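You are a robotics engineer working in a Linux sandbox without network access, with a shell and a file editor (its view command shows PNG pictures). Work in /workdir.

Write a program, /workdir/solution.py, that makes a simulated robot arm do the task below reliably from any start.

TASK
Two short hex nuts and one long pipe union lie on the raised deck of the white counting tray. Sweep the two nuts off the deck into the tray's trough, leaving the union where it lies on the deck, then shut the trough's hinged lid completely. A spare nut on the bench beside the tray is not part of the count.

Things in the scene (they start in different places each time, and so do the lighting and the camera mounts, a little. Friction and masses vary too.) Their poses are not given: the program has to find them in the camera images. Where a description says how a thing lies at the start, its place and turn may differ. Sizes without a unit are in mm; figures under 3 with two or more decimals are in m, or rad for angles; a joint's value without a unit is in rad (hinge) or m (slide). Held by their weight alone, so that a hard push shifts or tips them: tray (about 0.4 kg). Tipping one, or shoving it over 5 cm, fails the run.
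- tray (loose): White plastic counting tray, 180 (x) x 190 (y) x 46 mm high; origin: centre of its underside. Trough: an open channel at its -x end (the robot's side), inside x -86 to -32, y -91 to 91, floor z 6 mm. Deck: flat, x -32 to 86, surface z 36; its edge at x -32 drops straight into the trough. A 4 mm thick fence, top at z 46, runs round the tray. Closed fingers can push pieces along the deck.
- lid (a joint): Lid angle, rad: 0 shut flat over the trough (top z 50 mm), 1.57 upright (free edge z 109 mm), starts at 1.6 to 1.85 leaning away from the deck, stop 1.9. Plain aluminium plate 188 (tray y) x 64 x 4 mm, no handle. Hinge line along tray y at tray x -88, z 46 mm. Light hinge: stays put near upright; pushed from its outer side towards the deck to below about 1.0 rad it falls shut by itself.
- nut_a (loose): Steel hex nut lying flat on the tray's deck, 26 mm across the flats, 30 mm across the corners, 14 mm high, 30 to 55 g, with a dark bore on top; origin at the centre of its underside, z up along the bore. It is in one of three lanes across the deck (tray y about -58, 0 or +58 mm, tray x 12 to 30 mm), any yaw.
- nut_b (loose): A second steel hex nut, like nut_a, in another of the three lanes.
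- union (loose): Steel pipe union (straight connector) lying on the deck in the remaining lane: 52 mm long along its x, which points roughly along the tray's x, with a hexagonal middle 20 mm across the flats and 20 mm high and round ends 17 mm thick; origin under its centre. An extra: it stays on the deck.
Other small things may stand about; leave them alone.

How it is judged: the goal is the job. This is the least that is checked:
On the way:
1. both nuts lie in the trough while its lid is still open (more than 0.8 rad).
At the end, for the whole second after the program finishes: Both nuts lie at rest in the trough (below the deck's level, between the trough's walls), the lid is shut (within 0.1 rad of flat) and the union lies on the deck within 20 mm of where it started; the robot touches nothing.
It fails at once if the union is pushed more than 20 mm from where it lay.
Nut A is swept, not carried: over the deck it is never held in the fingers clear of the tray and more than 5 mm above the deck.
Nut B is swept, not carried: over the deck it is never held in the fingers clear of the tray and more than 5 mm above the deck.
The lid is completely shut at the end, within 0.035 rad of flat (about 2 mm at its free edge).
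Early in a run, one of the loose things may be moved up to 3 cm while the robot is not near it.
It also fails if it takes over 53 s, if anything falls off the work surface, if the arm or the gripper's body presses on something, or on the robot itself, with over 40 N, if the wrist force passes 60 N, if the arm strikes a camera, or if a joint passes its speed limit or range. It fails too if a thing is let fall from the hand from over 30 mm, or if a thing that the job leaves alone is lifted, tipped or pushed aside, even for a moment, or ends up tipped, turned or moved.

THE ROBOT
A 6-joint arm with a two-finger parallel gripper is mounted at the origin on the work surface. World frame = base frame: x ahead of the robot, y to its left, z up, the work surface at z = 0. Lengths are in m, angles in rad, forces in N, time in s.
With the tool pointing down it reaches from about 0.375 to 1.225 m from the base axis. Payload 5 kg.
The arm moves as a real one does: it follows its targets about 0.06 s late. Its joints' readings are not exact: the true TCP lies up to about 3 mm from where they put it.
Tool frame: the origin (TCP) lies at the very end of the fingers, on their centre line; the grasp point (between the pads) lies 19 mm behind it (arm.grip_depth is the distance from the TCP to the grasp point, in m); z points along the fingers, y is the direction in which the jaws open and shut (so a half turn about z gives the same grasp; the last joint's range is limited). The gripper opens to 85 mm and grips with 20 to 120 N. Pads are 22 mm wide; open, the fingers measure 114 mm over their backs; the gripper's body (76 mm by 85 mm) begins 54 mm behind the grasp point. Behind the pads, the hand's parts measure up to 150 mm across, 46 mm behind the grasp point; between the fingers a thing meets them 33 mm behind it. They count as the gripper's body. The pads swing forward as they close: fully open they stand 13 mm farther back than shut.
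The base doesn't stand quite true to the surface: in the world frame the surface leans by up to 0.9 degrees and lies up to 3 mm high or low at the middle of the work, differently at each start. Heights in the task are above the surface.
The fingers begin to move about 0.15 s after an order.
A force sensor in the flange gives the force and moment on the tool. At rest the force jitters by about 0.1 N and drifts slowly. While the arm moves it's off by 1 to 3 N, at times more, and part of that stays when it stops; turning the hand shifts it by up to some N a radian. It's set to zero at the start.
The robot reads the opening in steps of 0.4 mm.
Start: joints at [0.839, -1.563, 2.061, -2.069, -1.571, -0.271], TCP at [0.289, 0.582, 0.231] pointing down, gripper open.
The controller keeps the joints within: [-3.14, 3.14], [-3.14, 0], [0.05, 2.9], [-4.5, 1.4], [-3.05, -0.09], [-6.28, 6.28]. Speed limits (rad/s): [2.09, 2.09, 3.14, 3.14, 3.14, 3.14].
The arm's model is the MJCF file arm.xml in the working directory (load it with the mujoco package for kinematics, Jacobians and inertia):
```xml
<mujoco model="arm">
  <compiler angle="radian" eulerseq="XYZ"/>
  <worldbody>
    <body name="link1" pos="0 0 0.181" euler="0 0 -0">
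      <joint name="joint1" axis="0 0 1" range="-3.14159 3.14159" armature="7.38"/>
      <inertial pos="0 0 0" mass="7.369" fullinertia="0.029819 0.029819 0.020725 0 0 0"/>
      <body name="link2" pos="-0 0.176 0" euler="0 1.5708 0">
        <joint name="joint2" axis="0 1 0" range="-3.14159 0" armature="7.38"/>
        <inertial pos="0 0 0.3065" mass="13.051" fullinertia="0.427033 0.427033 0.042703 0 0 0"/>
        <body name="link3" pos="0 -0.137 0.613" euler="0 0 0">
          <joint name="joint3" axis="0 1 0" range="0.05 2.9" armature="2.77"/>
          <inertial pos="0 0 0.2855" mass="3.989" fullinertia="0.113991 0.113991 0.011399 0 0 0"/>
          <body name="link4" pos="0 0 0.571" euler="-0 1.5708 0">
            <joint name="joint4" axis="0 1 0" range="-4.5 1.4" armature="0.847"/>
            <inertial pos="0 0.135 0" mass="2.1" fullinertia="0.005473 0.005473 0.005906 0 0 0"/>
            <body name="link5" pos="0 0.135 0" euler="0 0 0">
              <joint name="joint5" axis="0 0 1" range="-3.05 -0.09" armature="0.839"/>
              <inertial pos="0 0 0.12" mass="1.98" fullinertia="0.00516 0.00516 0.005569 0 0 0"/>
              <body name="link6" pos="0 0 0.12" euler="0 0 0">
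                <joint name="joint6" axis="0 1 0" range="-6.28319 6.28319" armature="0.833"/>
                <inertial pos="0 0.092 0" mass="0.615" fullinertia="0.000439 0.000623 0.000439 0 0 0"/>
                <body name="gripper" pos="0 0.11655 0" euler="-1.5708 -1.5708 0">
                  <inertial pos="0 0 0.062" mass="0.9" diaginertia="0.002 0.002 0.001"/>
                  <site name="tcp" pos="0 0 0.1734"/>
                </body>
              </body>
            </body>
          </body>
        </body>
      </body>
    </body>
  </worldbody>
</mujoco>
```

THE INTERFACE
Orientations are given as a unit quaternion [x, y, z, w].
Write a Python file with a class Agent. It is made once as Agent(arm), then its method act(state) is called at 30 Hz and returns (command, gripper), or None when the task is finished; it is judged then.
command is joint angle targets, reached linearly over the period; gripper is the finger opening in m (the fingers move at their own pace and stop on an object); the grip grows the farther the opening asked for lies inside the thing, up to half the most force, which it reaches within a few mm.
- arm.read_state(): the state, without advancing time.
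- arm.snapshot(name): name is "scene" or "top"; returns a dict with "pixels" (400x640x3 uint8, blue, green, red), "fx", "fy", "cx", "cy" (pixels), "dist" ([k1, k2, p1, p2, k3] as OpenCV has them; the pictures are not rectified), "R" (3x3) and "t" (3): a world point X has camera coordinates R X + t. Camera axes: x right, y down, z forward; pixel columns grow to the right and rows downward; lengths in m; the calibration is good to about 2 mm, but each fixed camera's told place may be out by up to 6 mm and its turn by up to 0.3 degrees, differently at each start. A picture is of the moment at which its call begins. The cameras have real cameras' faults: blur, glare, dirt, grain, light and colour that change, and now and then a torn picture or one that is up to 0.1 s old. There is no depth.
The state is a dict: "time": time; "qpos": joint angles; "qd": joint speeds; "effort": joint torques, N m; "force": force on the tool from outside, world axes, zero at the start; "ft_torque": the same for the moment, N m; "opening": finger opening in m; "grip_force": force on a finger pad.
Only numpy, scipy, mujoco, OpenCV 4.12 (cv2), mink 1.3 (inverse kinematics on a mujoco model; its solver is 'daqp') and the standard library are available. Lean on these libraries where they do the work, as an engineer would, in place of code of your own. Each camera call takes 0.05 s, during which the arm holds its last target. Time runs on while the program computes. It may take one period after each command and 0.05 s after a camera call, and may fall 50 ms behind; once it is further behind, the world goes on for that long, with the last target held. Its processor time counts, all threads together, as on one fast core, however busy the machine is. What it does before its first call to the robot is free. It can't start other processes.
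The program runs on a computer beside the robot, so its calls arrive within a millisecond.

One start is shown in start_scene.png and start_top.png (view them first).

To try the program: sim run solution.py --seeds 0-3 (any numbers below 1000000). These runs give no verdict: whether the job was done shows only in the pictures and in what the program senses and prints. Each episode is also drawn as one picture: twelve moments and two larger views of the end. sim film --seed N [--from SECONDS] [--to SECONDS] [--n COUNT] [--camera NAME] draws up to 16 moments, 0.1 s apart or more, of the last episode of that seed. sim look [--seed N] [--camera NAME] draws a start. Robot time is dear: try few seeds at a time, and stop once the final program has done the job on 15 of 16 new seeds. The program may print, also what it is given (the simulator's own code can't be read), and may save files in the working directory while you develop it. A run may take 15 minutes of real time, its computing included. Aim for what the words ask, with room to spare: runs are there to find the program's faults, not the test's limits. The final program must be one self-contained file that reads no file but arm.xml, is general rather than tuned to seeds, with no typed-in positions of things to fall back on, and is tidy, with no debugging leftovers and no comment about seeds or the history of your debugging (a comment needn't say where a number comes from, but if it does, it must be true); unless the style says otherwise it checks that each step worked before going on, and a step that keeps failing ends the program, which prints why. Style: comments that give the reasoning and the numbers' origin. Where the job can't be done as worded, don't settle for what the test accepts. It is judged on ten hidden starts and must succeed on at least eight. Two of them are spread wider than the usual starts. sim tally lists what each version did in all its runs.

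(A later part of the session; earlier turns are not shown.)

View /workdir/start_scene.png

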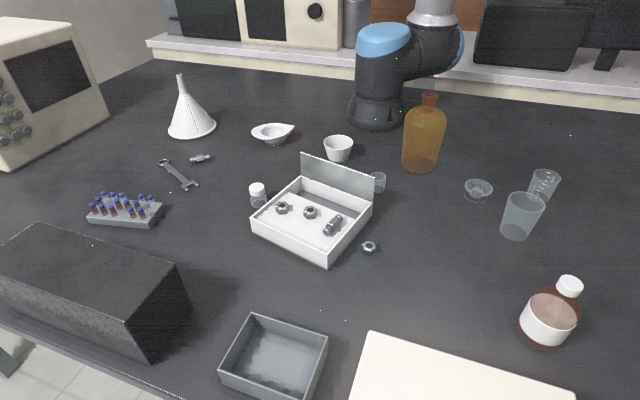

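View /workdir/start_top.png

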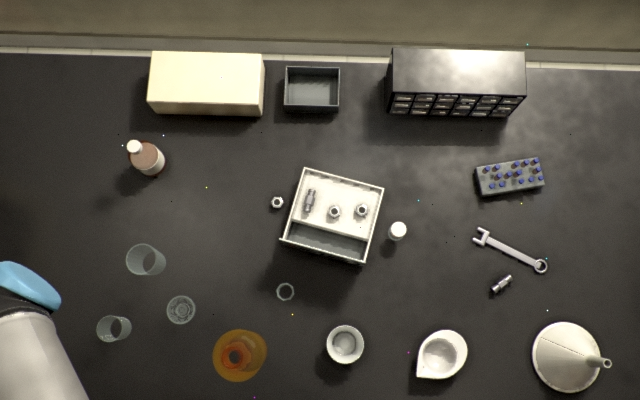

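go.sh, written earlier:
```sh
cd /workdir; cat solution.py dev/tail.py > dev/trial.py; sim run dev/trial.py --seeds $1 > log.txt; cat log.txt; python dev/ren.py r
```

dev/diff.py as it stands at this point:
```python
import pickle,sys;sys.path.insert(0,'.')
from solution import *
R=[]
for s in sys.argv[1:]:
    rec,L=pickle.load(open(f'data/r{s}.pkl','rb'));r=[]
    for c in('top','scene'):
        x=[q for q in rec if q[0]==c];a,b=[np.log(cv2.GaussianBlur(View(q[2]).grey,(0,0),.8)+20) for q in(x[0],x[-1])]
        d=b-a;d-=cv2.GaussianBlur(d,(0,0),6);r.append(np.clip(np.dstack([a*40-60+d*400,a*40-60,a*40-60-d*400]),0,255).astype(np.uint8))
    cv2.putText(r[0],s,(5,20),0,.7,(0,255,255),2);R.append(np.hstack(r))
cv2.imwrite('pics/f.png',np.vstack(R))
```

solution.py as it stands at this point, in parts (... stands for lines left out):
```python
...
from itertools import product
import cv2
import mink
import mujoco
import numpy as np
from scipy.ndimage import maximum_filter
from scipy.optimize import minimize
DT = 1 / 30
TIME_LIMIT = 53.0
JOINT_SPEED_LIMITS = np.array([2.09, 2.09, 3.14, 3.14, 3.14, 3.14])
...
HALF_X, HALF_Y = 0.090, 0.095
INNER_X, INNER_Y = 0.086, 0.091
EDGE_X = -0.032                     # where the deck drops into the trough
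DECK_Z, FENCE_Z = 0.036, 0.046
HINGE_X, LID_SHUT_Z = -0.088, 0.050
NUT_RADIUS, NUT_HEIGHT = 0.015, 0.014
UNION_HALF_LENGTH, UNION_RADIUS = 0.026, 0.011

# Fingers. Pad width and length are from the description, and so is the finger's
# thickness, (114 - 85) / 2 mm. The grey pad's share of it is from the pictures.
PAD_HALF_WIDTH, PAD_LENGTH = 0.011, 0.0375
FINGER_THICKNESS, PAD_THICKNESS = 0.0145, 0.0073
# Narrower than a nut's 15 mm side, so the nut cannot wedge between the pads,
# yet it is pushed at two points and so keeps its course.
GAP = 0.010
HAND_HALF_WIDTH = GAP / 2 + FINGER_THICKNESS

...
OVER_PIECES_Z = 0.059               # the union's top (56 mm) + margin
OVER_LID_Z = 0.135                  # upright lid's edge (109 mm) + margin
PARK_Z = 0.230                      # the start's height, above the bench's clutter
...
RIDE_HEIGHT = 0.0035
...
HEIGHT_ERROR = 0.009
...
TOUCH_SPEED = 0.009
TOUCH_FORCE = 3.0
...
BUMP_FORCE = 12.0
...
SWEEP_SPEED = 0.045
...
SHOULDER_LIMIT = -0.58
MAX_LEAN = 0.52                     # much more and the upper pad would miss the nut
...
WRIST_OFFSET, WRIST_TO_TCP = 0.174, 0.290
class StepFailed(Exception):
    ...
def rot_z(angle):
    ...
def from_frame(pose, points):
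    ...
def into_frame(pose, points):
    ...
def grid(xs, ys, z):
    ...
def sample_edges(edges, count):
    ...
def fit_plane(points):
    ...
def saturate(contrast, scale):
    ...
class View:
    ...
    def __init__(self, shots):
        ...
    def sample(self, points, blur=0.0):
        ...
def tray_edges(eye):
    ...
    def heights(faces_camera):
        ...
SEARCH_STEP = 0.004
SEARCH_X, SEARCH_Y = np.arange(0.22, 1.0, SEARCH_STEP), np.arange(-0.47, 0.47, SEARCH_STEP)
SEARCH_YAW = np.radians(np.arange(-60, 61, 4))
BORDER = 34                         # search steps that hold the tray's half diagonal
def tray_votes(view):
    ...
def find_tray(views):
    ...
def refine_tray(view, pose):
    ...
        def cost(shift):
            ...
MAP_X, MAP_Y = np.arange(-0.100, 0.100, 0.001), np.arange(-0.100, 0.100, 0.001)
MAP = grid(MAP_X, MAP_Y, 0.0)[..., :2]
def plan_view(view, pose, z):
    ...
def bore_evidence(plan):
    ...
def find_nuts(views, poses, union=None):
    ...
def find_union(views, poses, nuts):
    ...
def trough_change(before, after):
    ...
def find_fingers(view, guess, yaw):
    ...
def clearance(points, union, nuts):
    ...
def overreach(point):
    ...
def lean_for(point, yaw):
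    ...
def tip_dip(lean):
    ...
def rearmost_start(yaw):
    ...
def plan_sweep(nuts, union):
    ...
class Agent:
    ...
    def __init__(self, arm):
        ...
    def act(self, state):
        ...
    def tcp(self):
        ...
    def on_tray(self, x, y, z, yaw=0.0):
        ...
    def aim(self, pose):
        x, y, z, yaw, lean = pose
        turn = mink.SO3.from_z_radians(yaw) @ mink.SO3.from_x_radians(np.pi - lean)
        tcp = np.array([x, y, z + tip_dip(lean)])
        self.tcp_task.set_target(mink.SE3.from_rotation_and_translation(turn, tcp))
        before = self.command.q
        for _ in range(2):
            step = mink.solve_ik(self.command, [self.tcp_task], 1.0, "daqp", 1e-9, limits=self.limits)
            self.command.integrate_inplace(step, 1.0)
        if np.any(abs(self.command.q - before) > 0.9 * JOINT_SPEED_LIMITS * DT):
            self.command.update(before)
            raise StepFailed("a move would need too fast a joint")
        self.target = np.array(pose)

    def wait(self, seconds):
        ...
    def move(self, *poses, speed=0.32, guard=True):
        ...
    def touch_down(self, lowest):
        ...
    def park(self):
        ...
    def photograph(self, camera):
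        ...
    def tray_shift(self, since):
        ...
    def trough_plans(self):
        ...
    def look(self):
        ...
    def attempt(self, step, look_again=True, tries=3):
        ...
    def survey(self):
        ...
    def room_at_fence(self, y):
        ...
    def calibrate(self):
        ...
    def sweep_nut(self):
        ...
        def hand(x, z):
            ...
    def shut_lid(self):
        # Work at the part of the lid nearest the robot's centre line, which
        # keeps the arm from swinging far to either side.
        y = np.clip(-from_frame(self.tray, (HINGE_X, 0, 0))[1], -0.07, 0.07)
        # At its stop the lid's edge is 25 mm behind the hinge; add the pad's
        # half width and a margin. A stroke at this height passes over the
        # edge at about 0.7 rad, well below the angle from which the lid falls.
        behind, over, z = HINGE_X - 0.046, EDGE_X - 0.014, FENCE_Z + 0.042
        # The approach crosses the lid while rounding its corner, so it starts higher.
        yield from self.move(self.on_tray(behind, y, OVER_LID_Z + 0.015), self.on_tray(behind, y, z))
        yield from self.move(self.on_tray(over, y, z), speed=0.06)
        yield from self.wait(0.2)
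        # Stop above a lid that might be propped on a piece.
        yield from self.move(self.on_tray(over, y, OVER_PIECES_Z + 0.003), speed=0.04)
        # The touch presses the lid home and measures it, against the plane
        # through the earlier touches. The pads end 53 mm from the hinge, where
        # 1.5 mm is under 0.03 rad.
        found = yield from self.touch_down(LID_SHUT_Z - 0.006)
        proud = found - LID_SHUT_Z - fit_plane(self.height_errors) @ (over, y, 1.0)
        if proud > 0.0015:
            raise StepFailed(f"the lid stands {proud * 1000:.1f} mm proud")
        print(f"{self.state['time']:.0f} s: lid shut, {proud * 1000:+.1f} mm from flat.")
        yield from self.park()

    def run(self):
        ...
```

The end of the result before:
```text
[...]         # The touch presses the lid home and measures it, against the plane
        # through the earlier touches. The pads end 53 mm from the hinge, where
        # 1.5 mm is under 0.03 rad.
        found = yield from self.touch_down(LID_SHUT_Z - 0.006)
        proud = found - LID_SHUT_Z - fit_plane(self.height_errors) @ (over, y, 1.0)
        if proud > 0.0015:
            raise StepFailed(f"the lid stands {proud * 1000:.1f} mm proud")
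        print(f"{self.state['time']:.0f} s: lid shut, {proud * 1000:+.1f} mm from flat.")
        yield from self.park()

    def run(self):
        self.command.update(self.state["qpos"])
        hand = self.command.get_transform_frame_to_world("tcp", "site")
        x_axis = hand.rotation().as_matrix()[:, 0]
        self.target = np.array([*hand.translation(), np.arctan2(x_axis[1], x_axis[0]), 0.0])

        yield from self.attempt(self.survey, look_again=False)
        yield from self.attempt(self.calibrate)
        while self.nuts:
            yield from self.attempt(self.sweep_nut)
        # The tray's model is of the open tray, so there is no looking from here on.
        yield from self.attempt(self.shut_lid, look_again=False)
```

```bash
cd /workdir; python - <<'E'
s=open('solution.py').read()
def rep(a,b):
    global s
    assert s.count(a)==1,(s.count(a),a)
    s=s.replace(a,b)
rep('''# Fingers. Pad width and length are from the description, and so is the finger's
# thickness, (114 - 85) / 2 mm. The grey pad's share of it is from the pictures.
''','''# Fingers. The description gives the pad's width, its length (twice the grasp
# point's depth) and the finger's thickness, (114 - 85) / 2 mm. The grey pad's
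# share of that thickness is from the pictures.
''')
rep('''            step = mink.solve_ik(self.command, [self.tcp_task], 1.0, "daqp", 1e-9, limits=self.limits)
''','''            step = mink.solve_ik(self.command, [self.tcp_task], 1.0, "daqp",
                                 damping=1e-9, limits=self.limits)
''')
rep('''        yield from self.move(self.on_tray(behind, y, OVER_LID_Z + 0.015), self.on_tray(behind, y, z))
''','''        yield from self.move(self.on_tray(behind, y, OVER_LID_Z + 0.015),
                             self.on_tray(behind, y, z))
''')
open('solution.py','w').write(s)
E
cp dev/tail.py dev/tail0.py; cat >> dev/tail.py <<'E'
_ft=find_tray;_n=[0]
_B=Agent
class Agent(_B):
    def look(s):
        yield from super().look()
        if not _n[0]:
            _n[0]=1;d=np.array([.028 if s.tray[0]>.6 else -.026,.01,0]);s.tray=s.tray+d;s.poses={c:p+d for c,p in s.poses.items()}
E
bash dev/go.sh 33,36 | grep -v drawn; mv dev/tail0.py dev/tail.py; sim tally | tail -2
```

```text
seed 33: ran (46.33 s, 0.53 s of it while the program computed)
  peaks (forces smoothed over 0.04 s; joint_speed as a share of its limit): {'wrist_N': 13.86, 'joint_speed': 0.55}
  printed:
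    DBG look 0.6 [593.6  59.1 -10.1] [592.3  58.3 -10.1] [[47.0, 48.0], [16.0, -1.0]] [ 21. -59.   6.]
    calibrate, try 1: the fingers found nothing where the tray should be.
    DBG look 10.0 [592.9  59.3 -10. ] [592.4  58.1 -10.1] [[48.0, 49.0], [16.0, 0.0]] [ 22. -58.   6.]
    DBG look 18.1 [593.1  59.2 -10. ] [592.5  58.1  -9.9] [[48.0, 48.0], [16.0, 0.0]] [ 22. -58.   6.]
    DBG look 28.4 [593.6  59.3 -10.3] [593.1  58.1 -10.2] [[17.0, 0.0]] [ 22. -58.   6.]
    28 s: nut swept, 1 left on the deck.
    DBG look 37.4 [594.6  59.2 -10.1] [594.   58.1 -10.2] [] [ 22. -58.   6.]
    37 s: nut swept, 0 left on the deck.
    43 s: lid shut, -0.1 mm from flat.
    FILE 81723906
seed 36: ran (45.3 s, 0.6 s of it while the program computed)
  peaks (forces smoothed over 0.04 s; joint_speed as a share of its limit): {'wrist_N': 11.64, 'joint_speed': 0.57}
  printed:
    DBG look 0.5 [645.2 -18.7  -3.8] [644.5 -12.4  -4.1] [[6.0, -58.0], [3.0, 53.0]] [14. -1. -6.]
    calibrate, try 1: the fingers found nothing where the tray should be.
    DBG look 10.7 [645.2 -18.7  -3.8] [644.5 -12.5  -4.1] [[3.0, 53.0], [6.0, -58.0]] [14. -1. -6.]
    DBG look 18.7 [645.4 -18.7  -3.9] [644.6 -12.6  -4.1] [[6.0, -58.0], [3.0, 53.0]] [14. -1. -6.]
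    DBG look 27.8 [645.8 -18.9  -3.6] [645.1 -12.7  -3.8] [[3.0, 53.0]] [14. -1. -6.]
    28 s: nut swept, 1 left on the deck.
    DBG look 36.5 [646.4 -18.9  -3.8] [645.7 -12.8  -4. ] [] [13. -1. -6.]
    36 s: nut swept, 0 left on the deck.
    42 s: lid shut, -0.1 mm from flat.
    FILE 98648154
2 run
version 12, dev/trial.py: 2 runs, on seeds 33,36; peak wrist force 14 N, highest fall 7 mm, largest shift of a thing to be left alone 2 mm
The program as it stands hasn't run.
```

```bash
cd /workdir; sim run solution.py --seeds 1000-1007 | tee final1.txt; sim tally | tail -2
```

```text
seed 1000: ran (36.84 s, 0.62 s of it while the program computed)
  peaks (forces smoothed over 0.04 s; joint_speed as a share of its limit): {'wrist_N': 14.51, 'joint_speed': 0.54}
  printed:
    19 s: nut swept, 1 left on the deck.
    28 s: nut swept, 0 left on the deck.
    34 s: lid shut, -0.1 mm from flat.
seed 1001: ran (36.86 s, 0.54 s of it while the program computed)
  peaks (forces smoothed over 0.04 s; joint_speed as a share of its limit): {'wrist_N': 15.91, 'joint_speed': 0.53}
  printed:
    19 s: nut swept, 1 left on the deck.
    28 s: nut swept, 0 left on the deck.
    34 s: lid shut, -0.2 mm from flat.
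seed 1002: ran (37.08 s, 0.63 s of it while the program computed)
  peaks (forces smoothed over 0.04 s; joint_speed as a share of its limit): {'wrist_N': 14.98, 'joint_speed': 0.6}
  printed:
    19 s: nut swept, 1 left on the deck.
    29 s: nut swept, 0 left on the deck.
    34 s: lid shut, -0.4 mm from flat.
seed 1003: ran (36.89 s, 0.61 s of it while the program computed)
  peaks (forces smoothed over 0.04 s; joint_speed as a share of its limit): {'wrist_N': 11.09, 'joint_speed': 0.48}
  printed:
    19 s: nut swept, 1 left on the deck.
    28 s: nut swept, 0 left on the deck.
    34 s: lid shut, -0.2 mm from flat.
seed 1004: ran (36.75 s, 0.77 s of it while the program computed)
  peaks (forces smoothed over 0.04 s; joint_speed as a share of its limit): {'wrist_N': 16.32, 'joint_speed': 0.61}
  printed:
    20 s: nut swept, 1 left on the deck.
    28 s: nut swept, 0 left on the deck.
    34 s: lid shut, -0.1 mm from flat.
seed 1005: ran (35.73 s, 0.62 s of it while the program computed)
  peaks (forces smoothed over 0.04 s; joint_speed as a share of its limit): {'wrist_N': 13.72, 'joint_speed': 0.51}
  printed:
    18 s: nut swept, 1 left on the deck.
    27 s: nut swept, 0 left on the deck.
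    33 s: lid shut, +0.1 mm from flat.
seed 1006: ran (36.25 s, 0.67 s of it while the program computed)
  peaks (forces smoothed over 0.04 s; joint_speed as a share of its limit): {'wrist_N': 13.92, 'joint_speed': 0.5}
  printed:
    18 s: nut swept, 1 left on the deck.
    27 s: nut swept, 0 left on the deck.
    33 s: lid shut, -0.2 mm from flat.
seed 1007: ran (38.82 s, 0.6 s of it while the program computed)
  peaks (forces smoothed over 0.04 s; joint_speed as a share of its limit): {'wrist_N': 16.46, 'joint_speed': 0.57}
  printed:
    20 s: nut swept, 1 left on the deck.
    30 s: nut swept, 0 left on the deck.
    36 s: lid shut, -0.2 mm from flat.
seed 1000 drawn, picture: /workdir/pics/film_87_1000.png
seed 1001 drawn, picture: /workdir/pics/film_87_1001.png
seed 1002 drawn, picture: /workdir/pics/film_87_1002.png
seed 1003 drawn, picture: /workdir/pics/film_87_1003.png
seed 1004 drawn, picture: /workdir/pics/film_87_1004.png
seed 1005 drawn, picture: /workdir/pics/film_87_1005.png
seed 1006 drawn, picture: /workdir/pics/film_87_1006.png
seed 1007 drawn, picture: /workdir/pics/film_87_1007.png
8 run
version 12, dev/trial.py: 2 runs, on seeds 33,36; peak wrist force 14 N, highest fall 7 mm, largest shift of a thing to be left alone 2 mm
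version 13, solution.py as it stands: 8 runs, on seeds 1000-1007; peak wrist force 16 N, highest fall 6 mm, largest shift of a thing to be left alone 2 mm
```

```bash
cd /workdir; sim run solution.py --seeds 1008-1015 | tee final2.txt | grep -v drawn; sim tally | tail -1; sim film --seed 1000 --from 0.3 --to 28.5 --n 2 --camera top
```

```text
seed 1008: ran (35.83 s, 0.82 s of it while the program computed)
  peaks (forces smoothed over 0.04 s; joint_speed as a share of its limit): {'wrist_N': 17.67, 'joint_speed': 0.55}
  printed:
    17 s: nut swept, 1 left on the deck.
    27 s: nut swept, 0 left on the deck.
    33 s: lid shut, -0.2 mm from flat.
seed 1009: ran (36.28 s, 0.59 s of it while the program computed)
  peaks (forces smoothed over 0.04 s; joint_speed as a share of its limit): {'wrist_N': 16.92, 'joint_speed': 0.53}
  printed:
    19 s: nut swept, 1 left on the deck.
    28 s: nut swept, 0 left on the deck.
    33 s: lid shut, -0.1 mm from flat.
seed 1010: ran (36.18 s, 0.67 s of it while the program computed)
  peaks (forces smoothed over 0.04 s; joint_speed as a share of its limit): {'wrist_N': 15.37, 'joint_speed': 0.53}
  printed:
    16 s: nut swept, 1 left on the deck.
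    27 s: nut swept, 0 left on the deck.
    33 s: lid shut, -0.2 mm from flat.
seed 1011: ran (38.54 s, 0.69 s of it while the program computed)
  peaks (forces smoothed over 0.04 s; joint_speed as a share of its limit): {'wrist_N': 14.36, 'joint_speed': 0.5}
  printed:
    19 s: nut swept, 1 left on the deck.
    30 s: nut swept, 0 left on the deck.
    36 s: lid shut, -0.1 mm from flat.
seed 1012: ran (34.62 s, 0.97 s of it while the program computed)
  peaks (forces smoothed over 0.04 s; joint_speed as a share of its limit): {'wrist_N': 14.82, 'joint_speed': 0.59}
  printed:
    17 s: nut swept, 1 left on the deck.
    26 s: nut swept, 0 left on the deck.
    32 s: lid shut, -0.2 mm from flat.
seed 1013: ran (37.18 s, 0.73 s of it while the program computed)
  peaks (forces smoothed over 0.04 s; joint_speed as a share of its limit): {'wrist_N': 13.85, 'joint_speed': 0.52}
  printed:
    19 s: nut swept, 1 left on the deck.
    29 s: nut swept, 0 left on the deck.
    34 s: lid shut, -0.2 mm from flat.
seed 1014: ran (35.67 s, 0.65 s of it while the program computed)
  peaks (forces smoothed over 0.04 s; joint_speed as a share of its limit): {'wrist_N': 15.82, 'joint_speed': 0.5}
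  printed:
    17 s: nut swept, 1 left on the deck.
    27 s: nut swept, 0 left on the deck.
    33 s: lid shut, -0.1 mm from flat.
seed 1015: ran (37.13 s, 0.78 s of it while the program computed)
  peaks (forces smoothed over 0.04 s; joint_speed as a share of its limit): {'wrist_N': 12.45, 'joint_speed': 0.48}
  printed:
    18 s: nut swept, 1 left on the deck.
    28 s: nut swept, 0 left on the deck.
    34 s: lid shut, -0.1 mm from flat.
8 run
version 13, solution.py as it stands: 16 runs, on seeds 1000-1015; peak wrist force 18 N, highest fall 7 mm, largest shift of a thing to be left alone 2 mm
picture: /workdir/pics/part_1_1000.png
```

```bash
cd /workdir; python - <<'E'
import re,subprocess,cv2,numpy as np,glob
txt=open('final1.txt').read()+open('final2.txt').read();T=[]
for s,t in re.findall(r'seed (\d+): ran.*?(\d+) s: nut swept, 0',txt,re.S):
    o=subprocess.run(f'sim film --seed {s} --from 0.3 --to {int(t)-0.5} --n 2 --camera top',shell=True,capture_output=True,text=True).stdout
    a=cv2.imread(o.split()[-1]);f=cv2.imread(glob.glob(f'pics/film_*_{s}.png')[0])
    h,w=a.shape[:2]
    if s=='1000':print(a.shape,f.shape)
    np.save(f'data/p{s}.npy',a)
E
```

View /workdir/pics/part_1_1000.png

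```text
(450, 1200, 3) (1125, 1200, 3)
```

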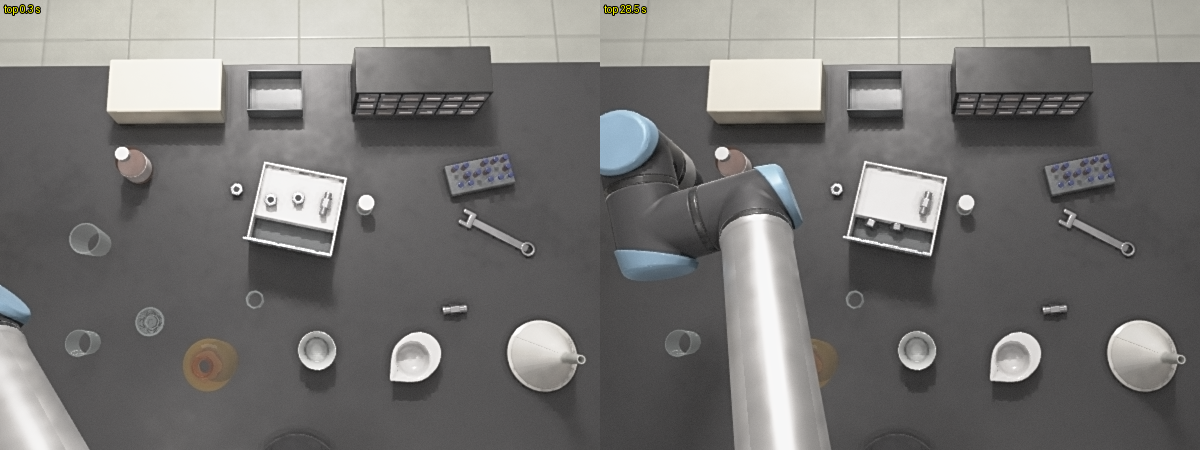

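```bash
cd /workdir; python - <<'E'
import cv2,numpy as np,glob
T=[]
for s in range(1000,1016):
    a=np.load(f'data/p{s}.npy');f=cv2.imread(glob.glob(f'pics/film_*_{s}.png')[0]);A,B,C,D=a[:,:600],a[:,600:],f[675:,:600],f[675:,600:]
    def cen(im,box,k):
        g=cv2.blur(cv2.cvtColor(im,6).astype(np.float32),(k,k));x0,x1,y0,y1=box;_,_,_,(x,y)=cv2.minMaxLoc(g[y0:y1,x0:x1]);return x+x0,y+y0
    x,y=cen(C,(200,400,175,290),70);u,v=cen(D,(200,430,190,300),60)
    cr=lambda im,x,y,r:cv2.resize(im[y-r:y+r,x-r:x+r],(240,240),interpolation=cv2.INTER_CUBIC)
    r=np.hstack([cr(A,x,y,78),cr(B,x,y,78),cr(C,x,y,78),cr(D,u,v,100)]);cv2.putText(r,str(s),(3,16),0,.55,(0,255,255),2);T.append(r)
cv2.imwrite('pics/f.png',np.vstack([np.hstack(T[i:i+2]) for i in range(0,16,2)]))
E
```

View /workdir/pics/f.png

```bash
cd /workdir; sim tally; grep -n -i -E "dbg|seed|pickle|open\(" solution.py; wc -l solution.py
```

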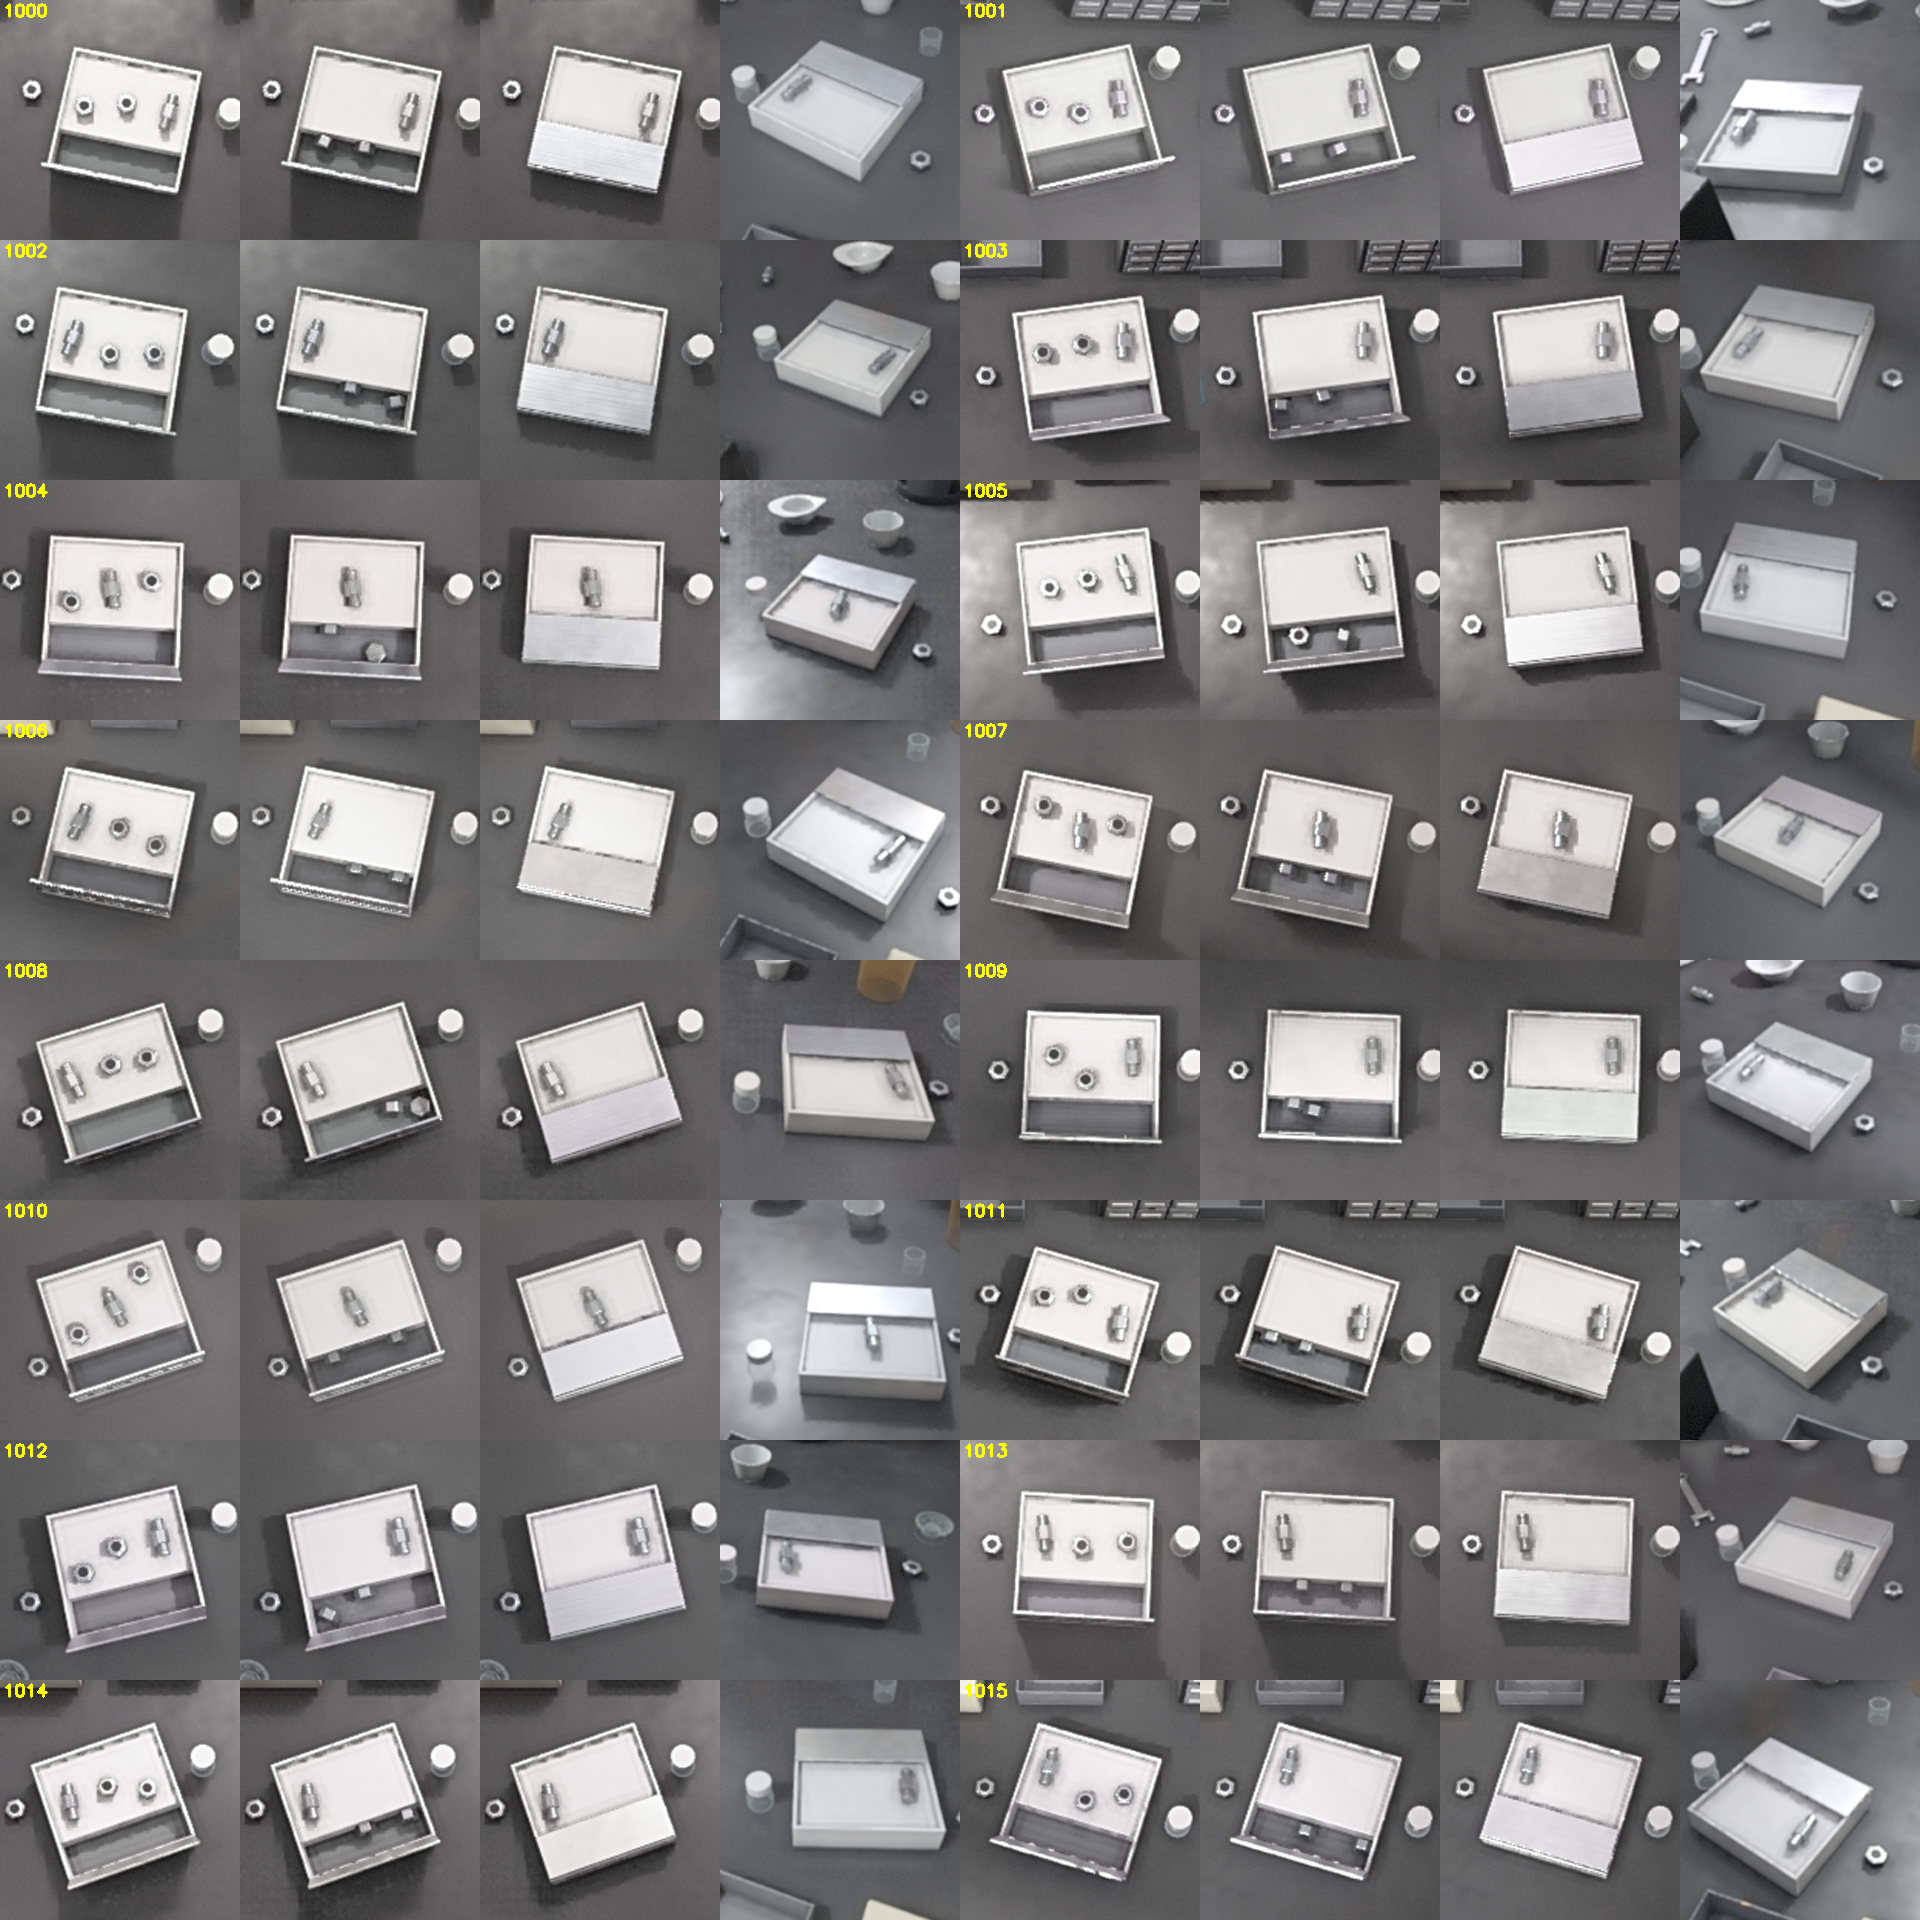

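```text
versions 1-1: 2 runs
version 2, dev/grab.py: 14 runs, on seeds 2-15; peak wrist force 0 N, highest fall 0 mm, largest shift of a thing to be left alone 0 mm
version 3, dev/exp1.py: 5 runs, on seeds 0-4; peak wrist force 150 N, highest fall 0 mm, largest shift of a thing to be left alone 107 mm
version 4, dev/trial.py: 2 runs, on seeds 0-1; peak wrist force 12 N, highest fall 6 mm, largest shift of a thing to be left alone 1 mm
version 5, dev/trial.py: 5 runs, on seeds 0,4,6,8,11; peak wrist force 15 N, highest fall 7 mm, largest shift of a thing to be left alone 1 mm
version 6, dev/grab.py: 32 runs, on seeds 16-47; peak wrist force 0 N, highest fall 0 mm, largest shift of a thing to be left alone 0 mm
version 7, dev/trial.py: 6 runs, on seeds 16,19,21,30,38-39; peak wrist force 21 N, highest fall 6 mm, largest shift of a thing to be left alone 12 mm
version 8, dev/trial.py: 4 runs, on seeds 25,30,38,43; peak wrist force 16 N, highest fall 8 mm, largest shift of a thing to be left alone 1 mm
version 9, dev/trial.py: 1 runs, on seeds 40; peak wrist force 16 N, highest fall 4 mm, largest shift of a thing to be left alone 1 mm
version 10, dev/trial.py: 1 runs, on seeds 40; peak wrist force 15 N, highest fall 5 mm, largest shift of a thing to be left alone 1 mm
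version 11, dev/trial.py: 5 runs, on seeds 20,27,31,38,45; peak wrist force 19 N, highest fall 6 mm, largest shift of a thing to be left alone 1 mm
version 12, dev/trial.py: 2 runs, on seeds 33,36; peak wrist force 14 N, highest fall 7 mm, largest shift of a thing to be left alone 2 mm
version 13, solution.py as it stands: 16 runs, on seeds 1000-1015; peak wrist force 18 N, highest fall 7 mm, largest shift of a thing to be left alone 2 mm
684 solution.py
```

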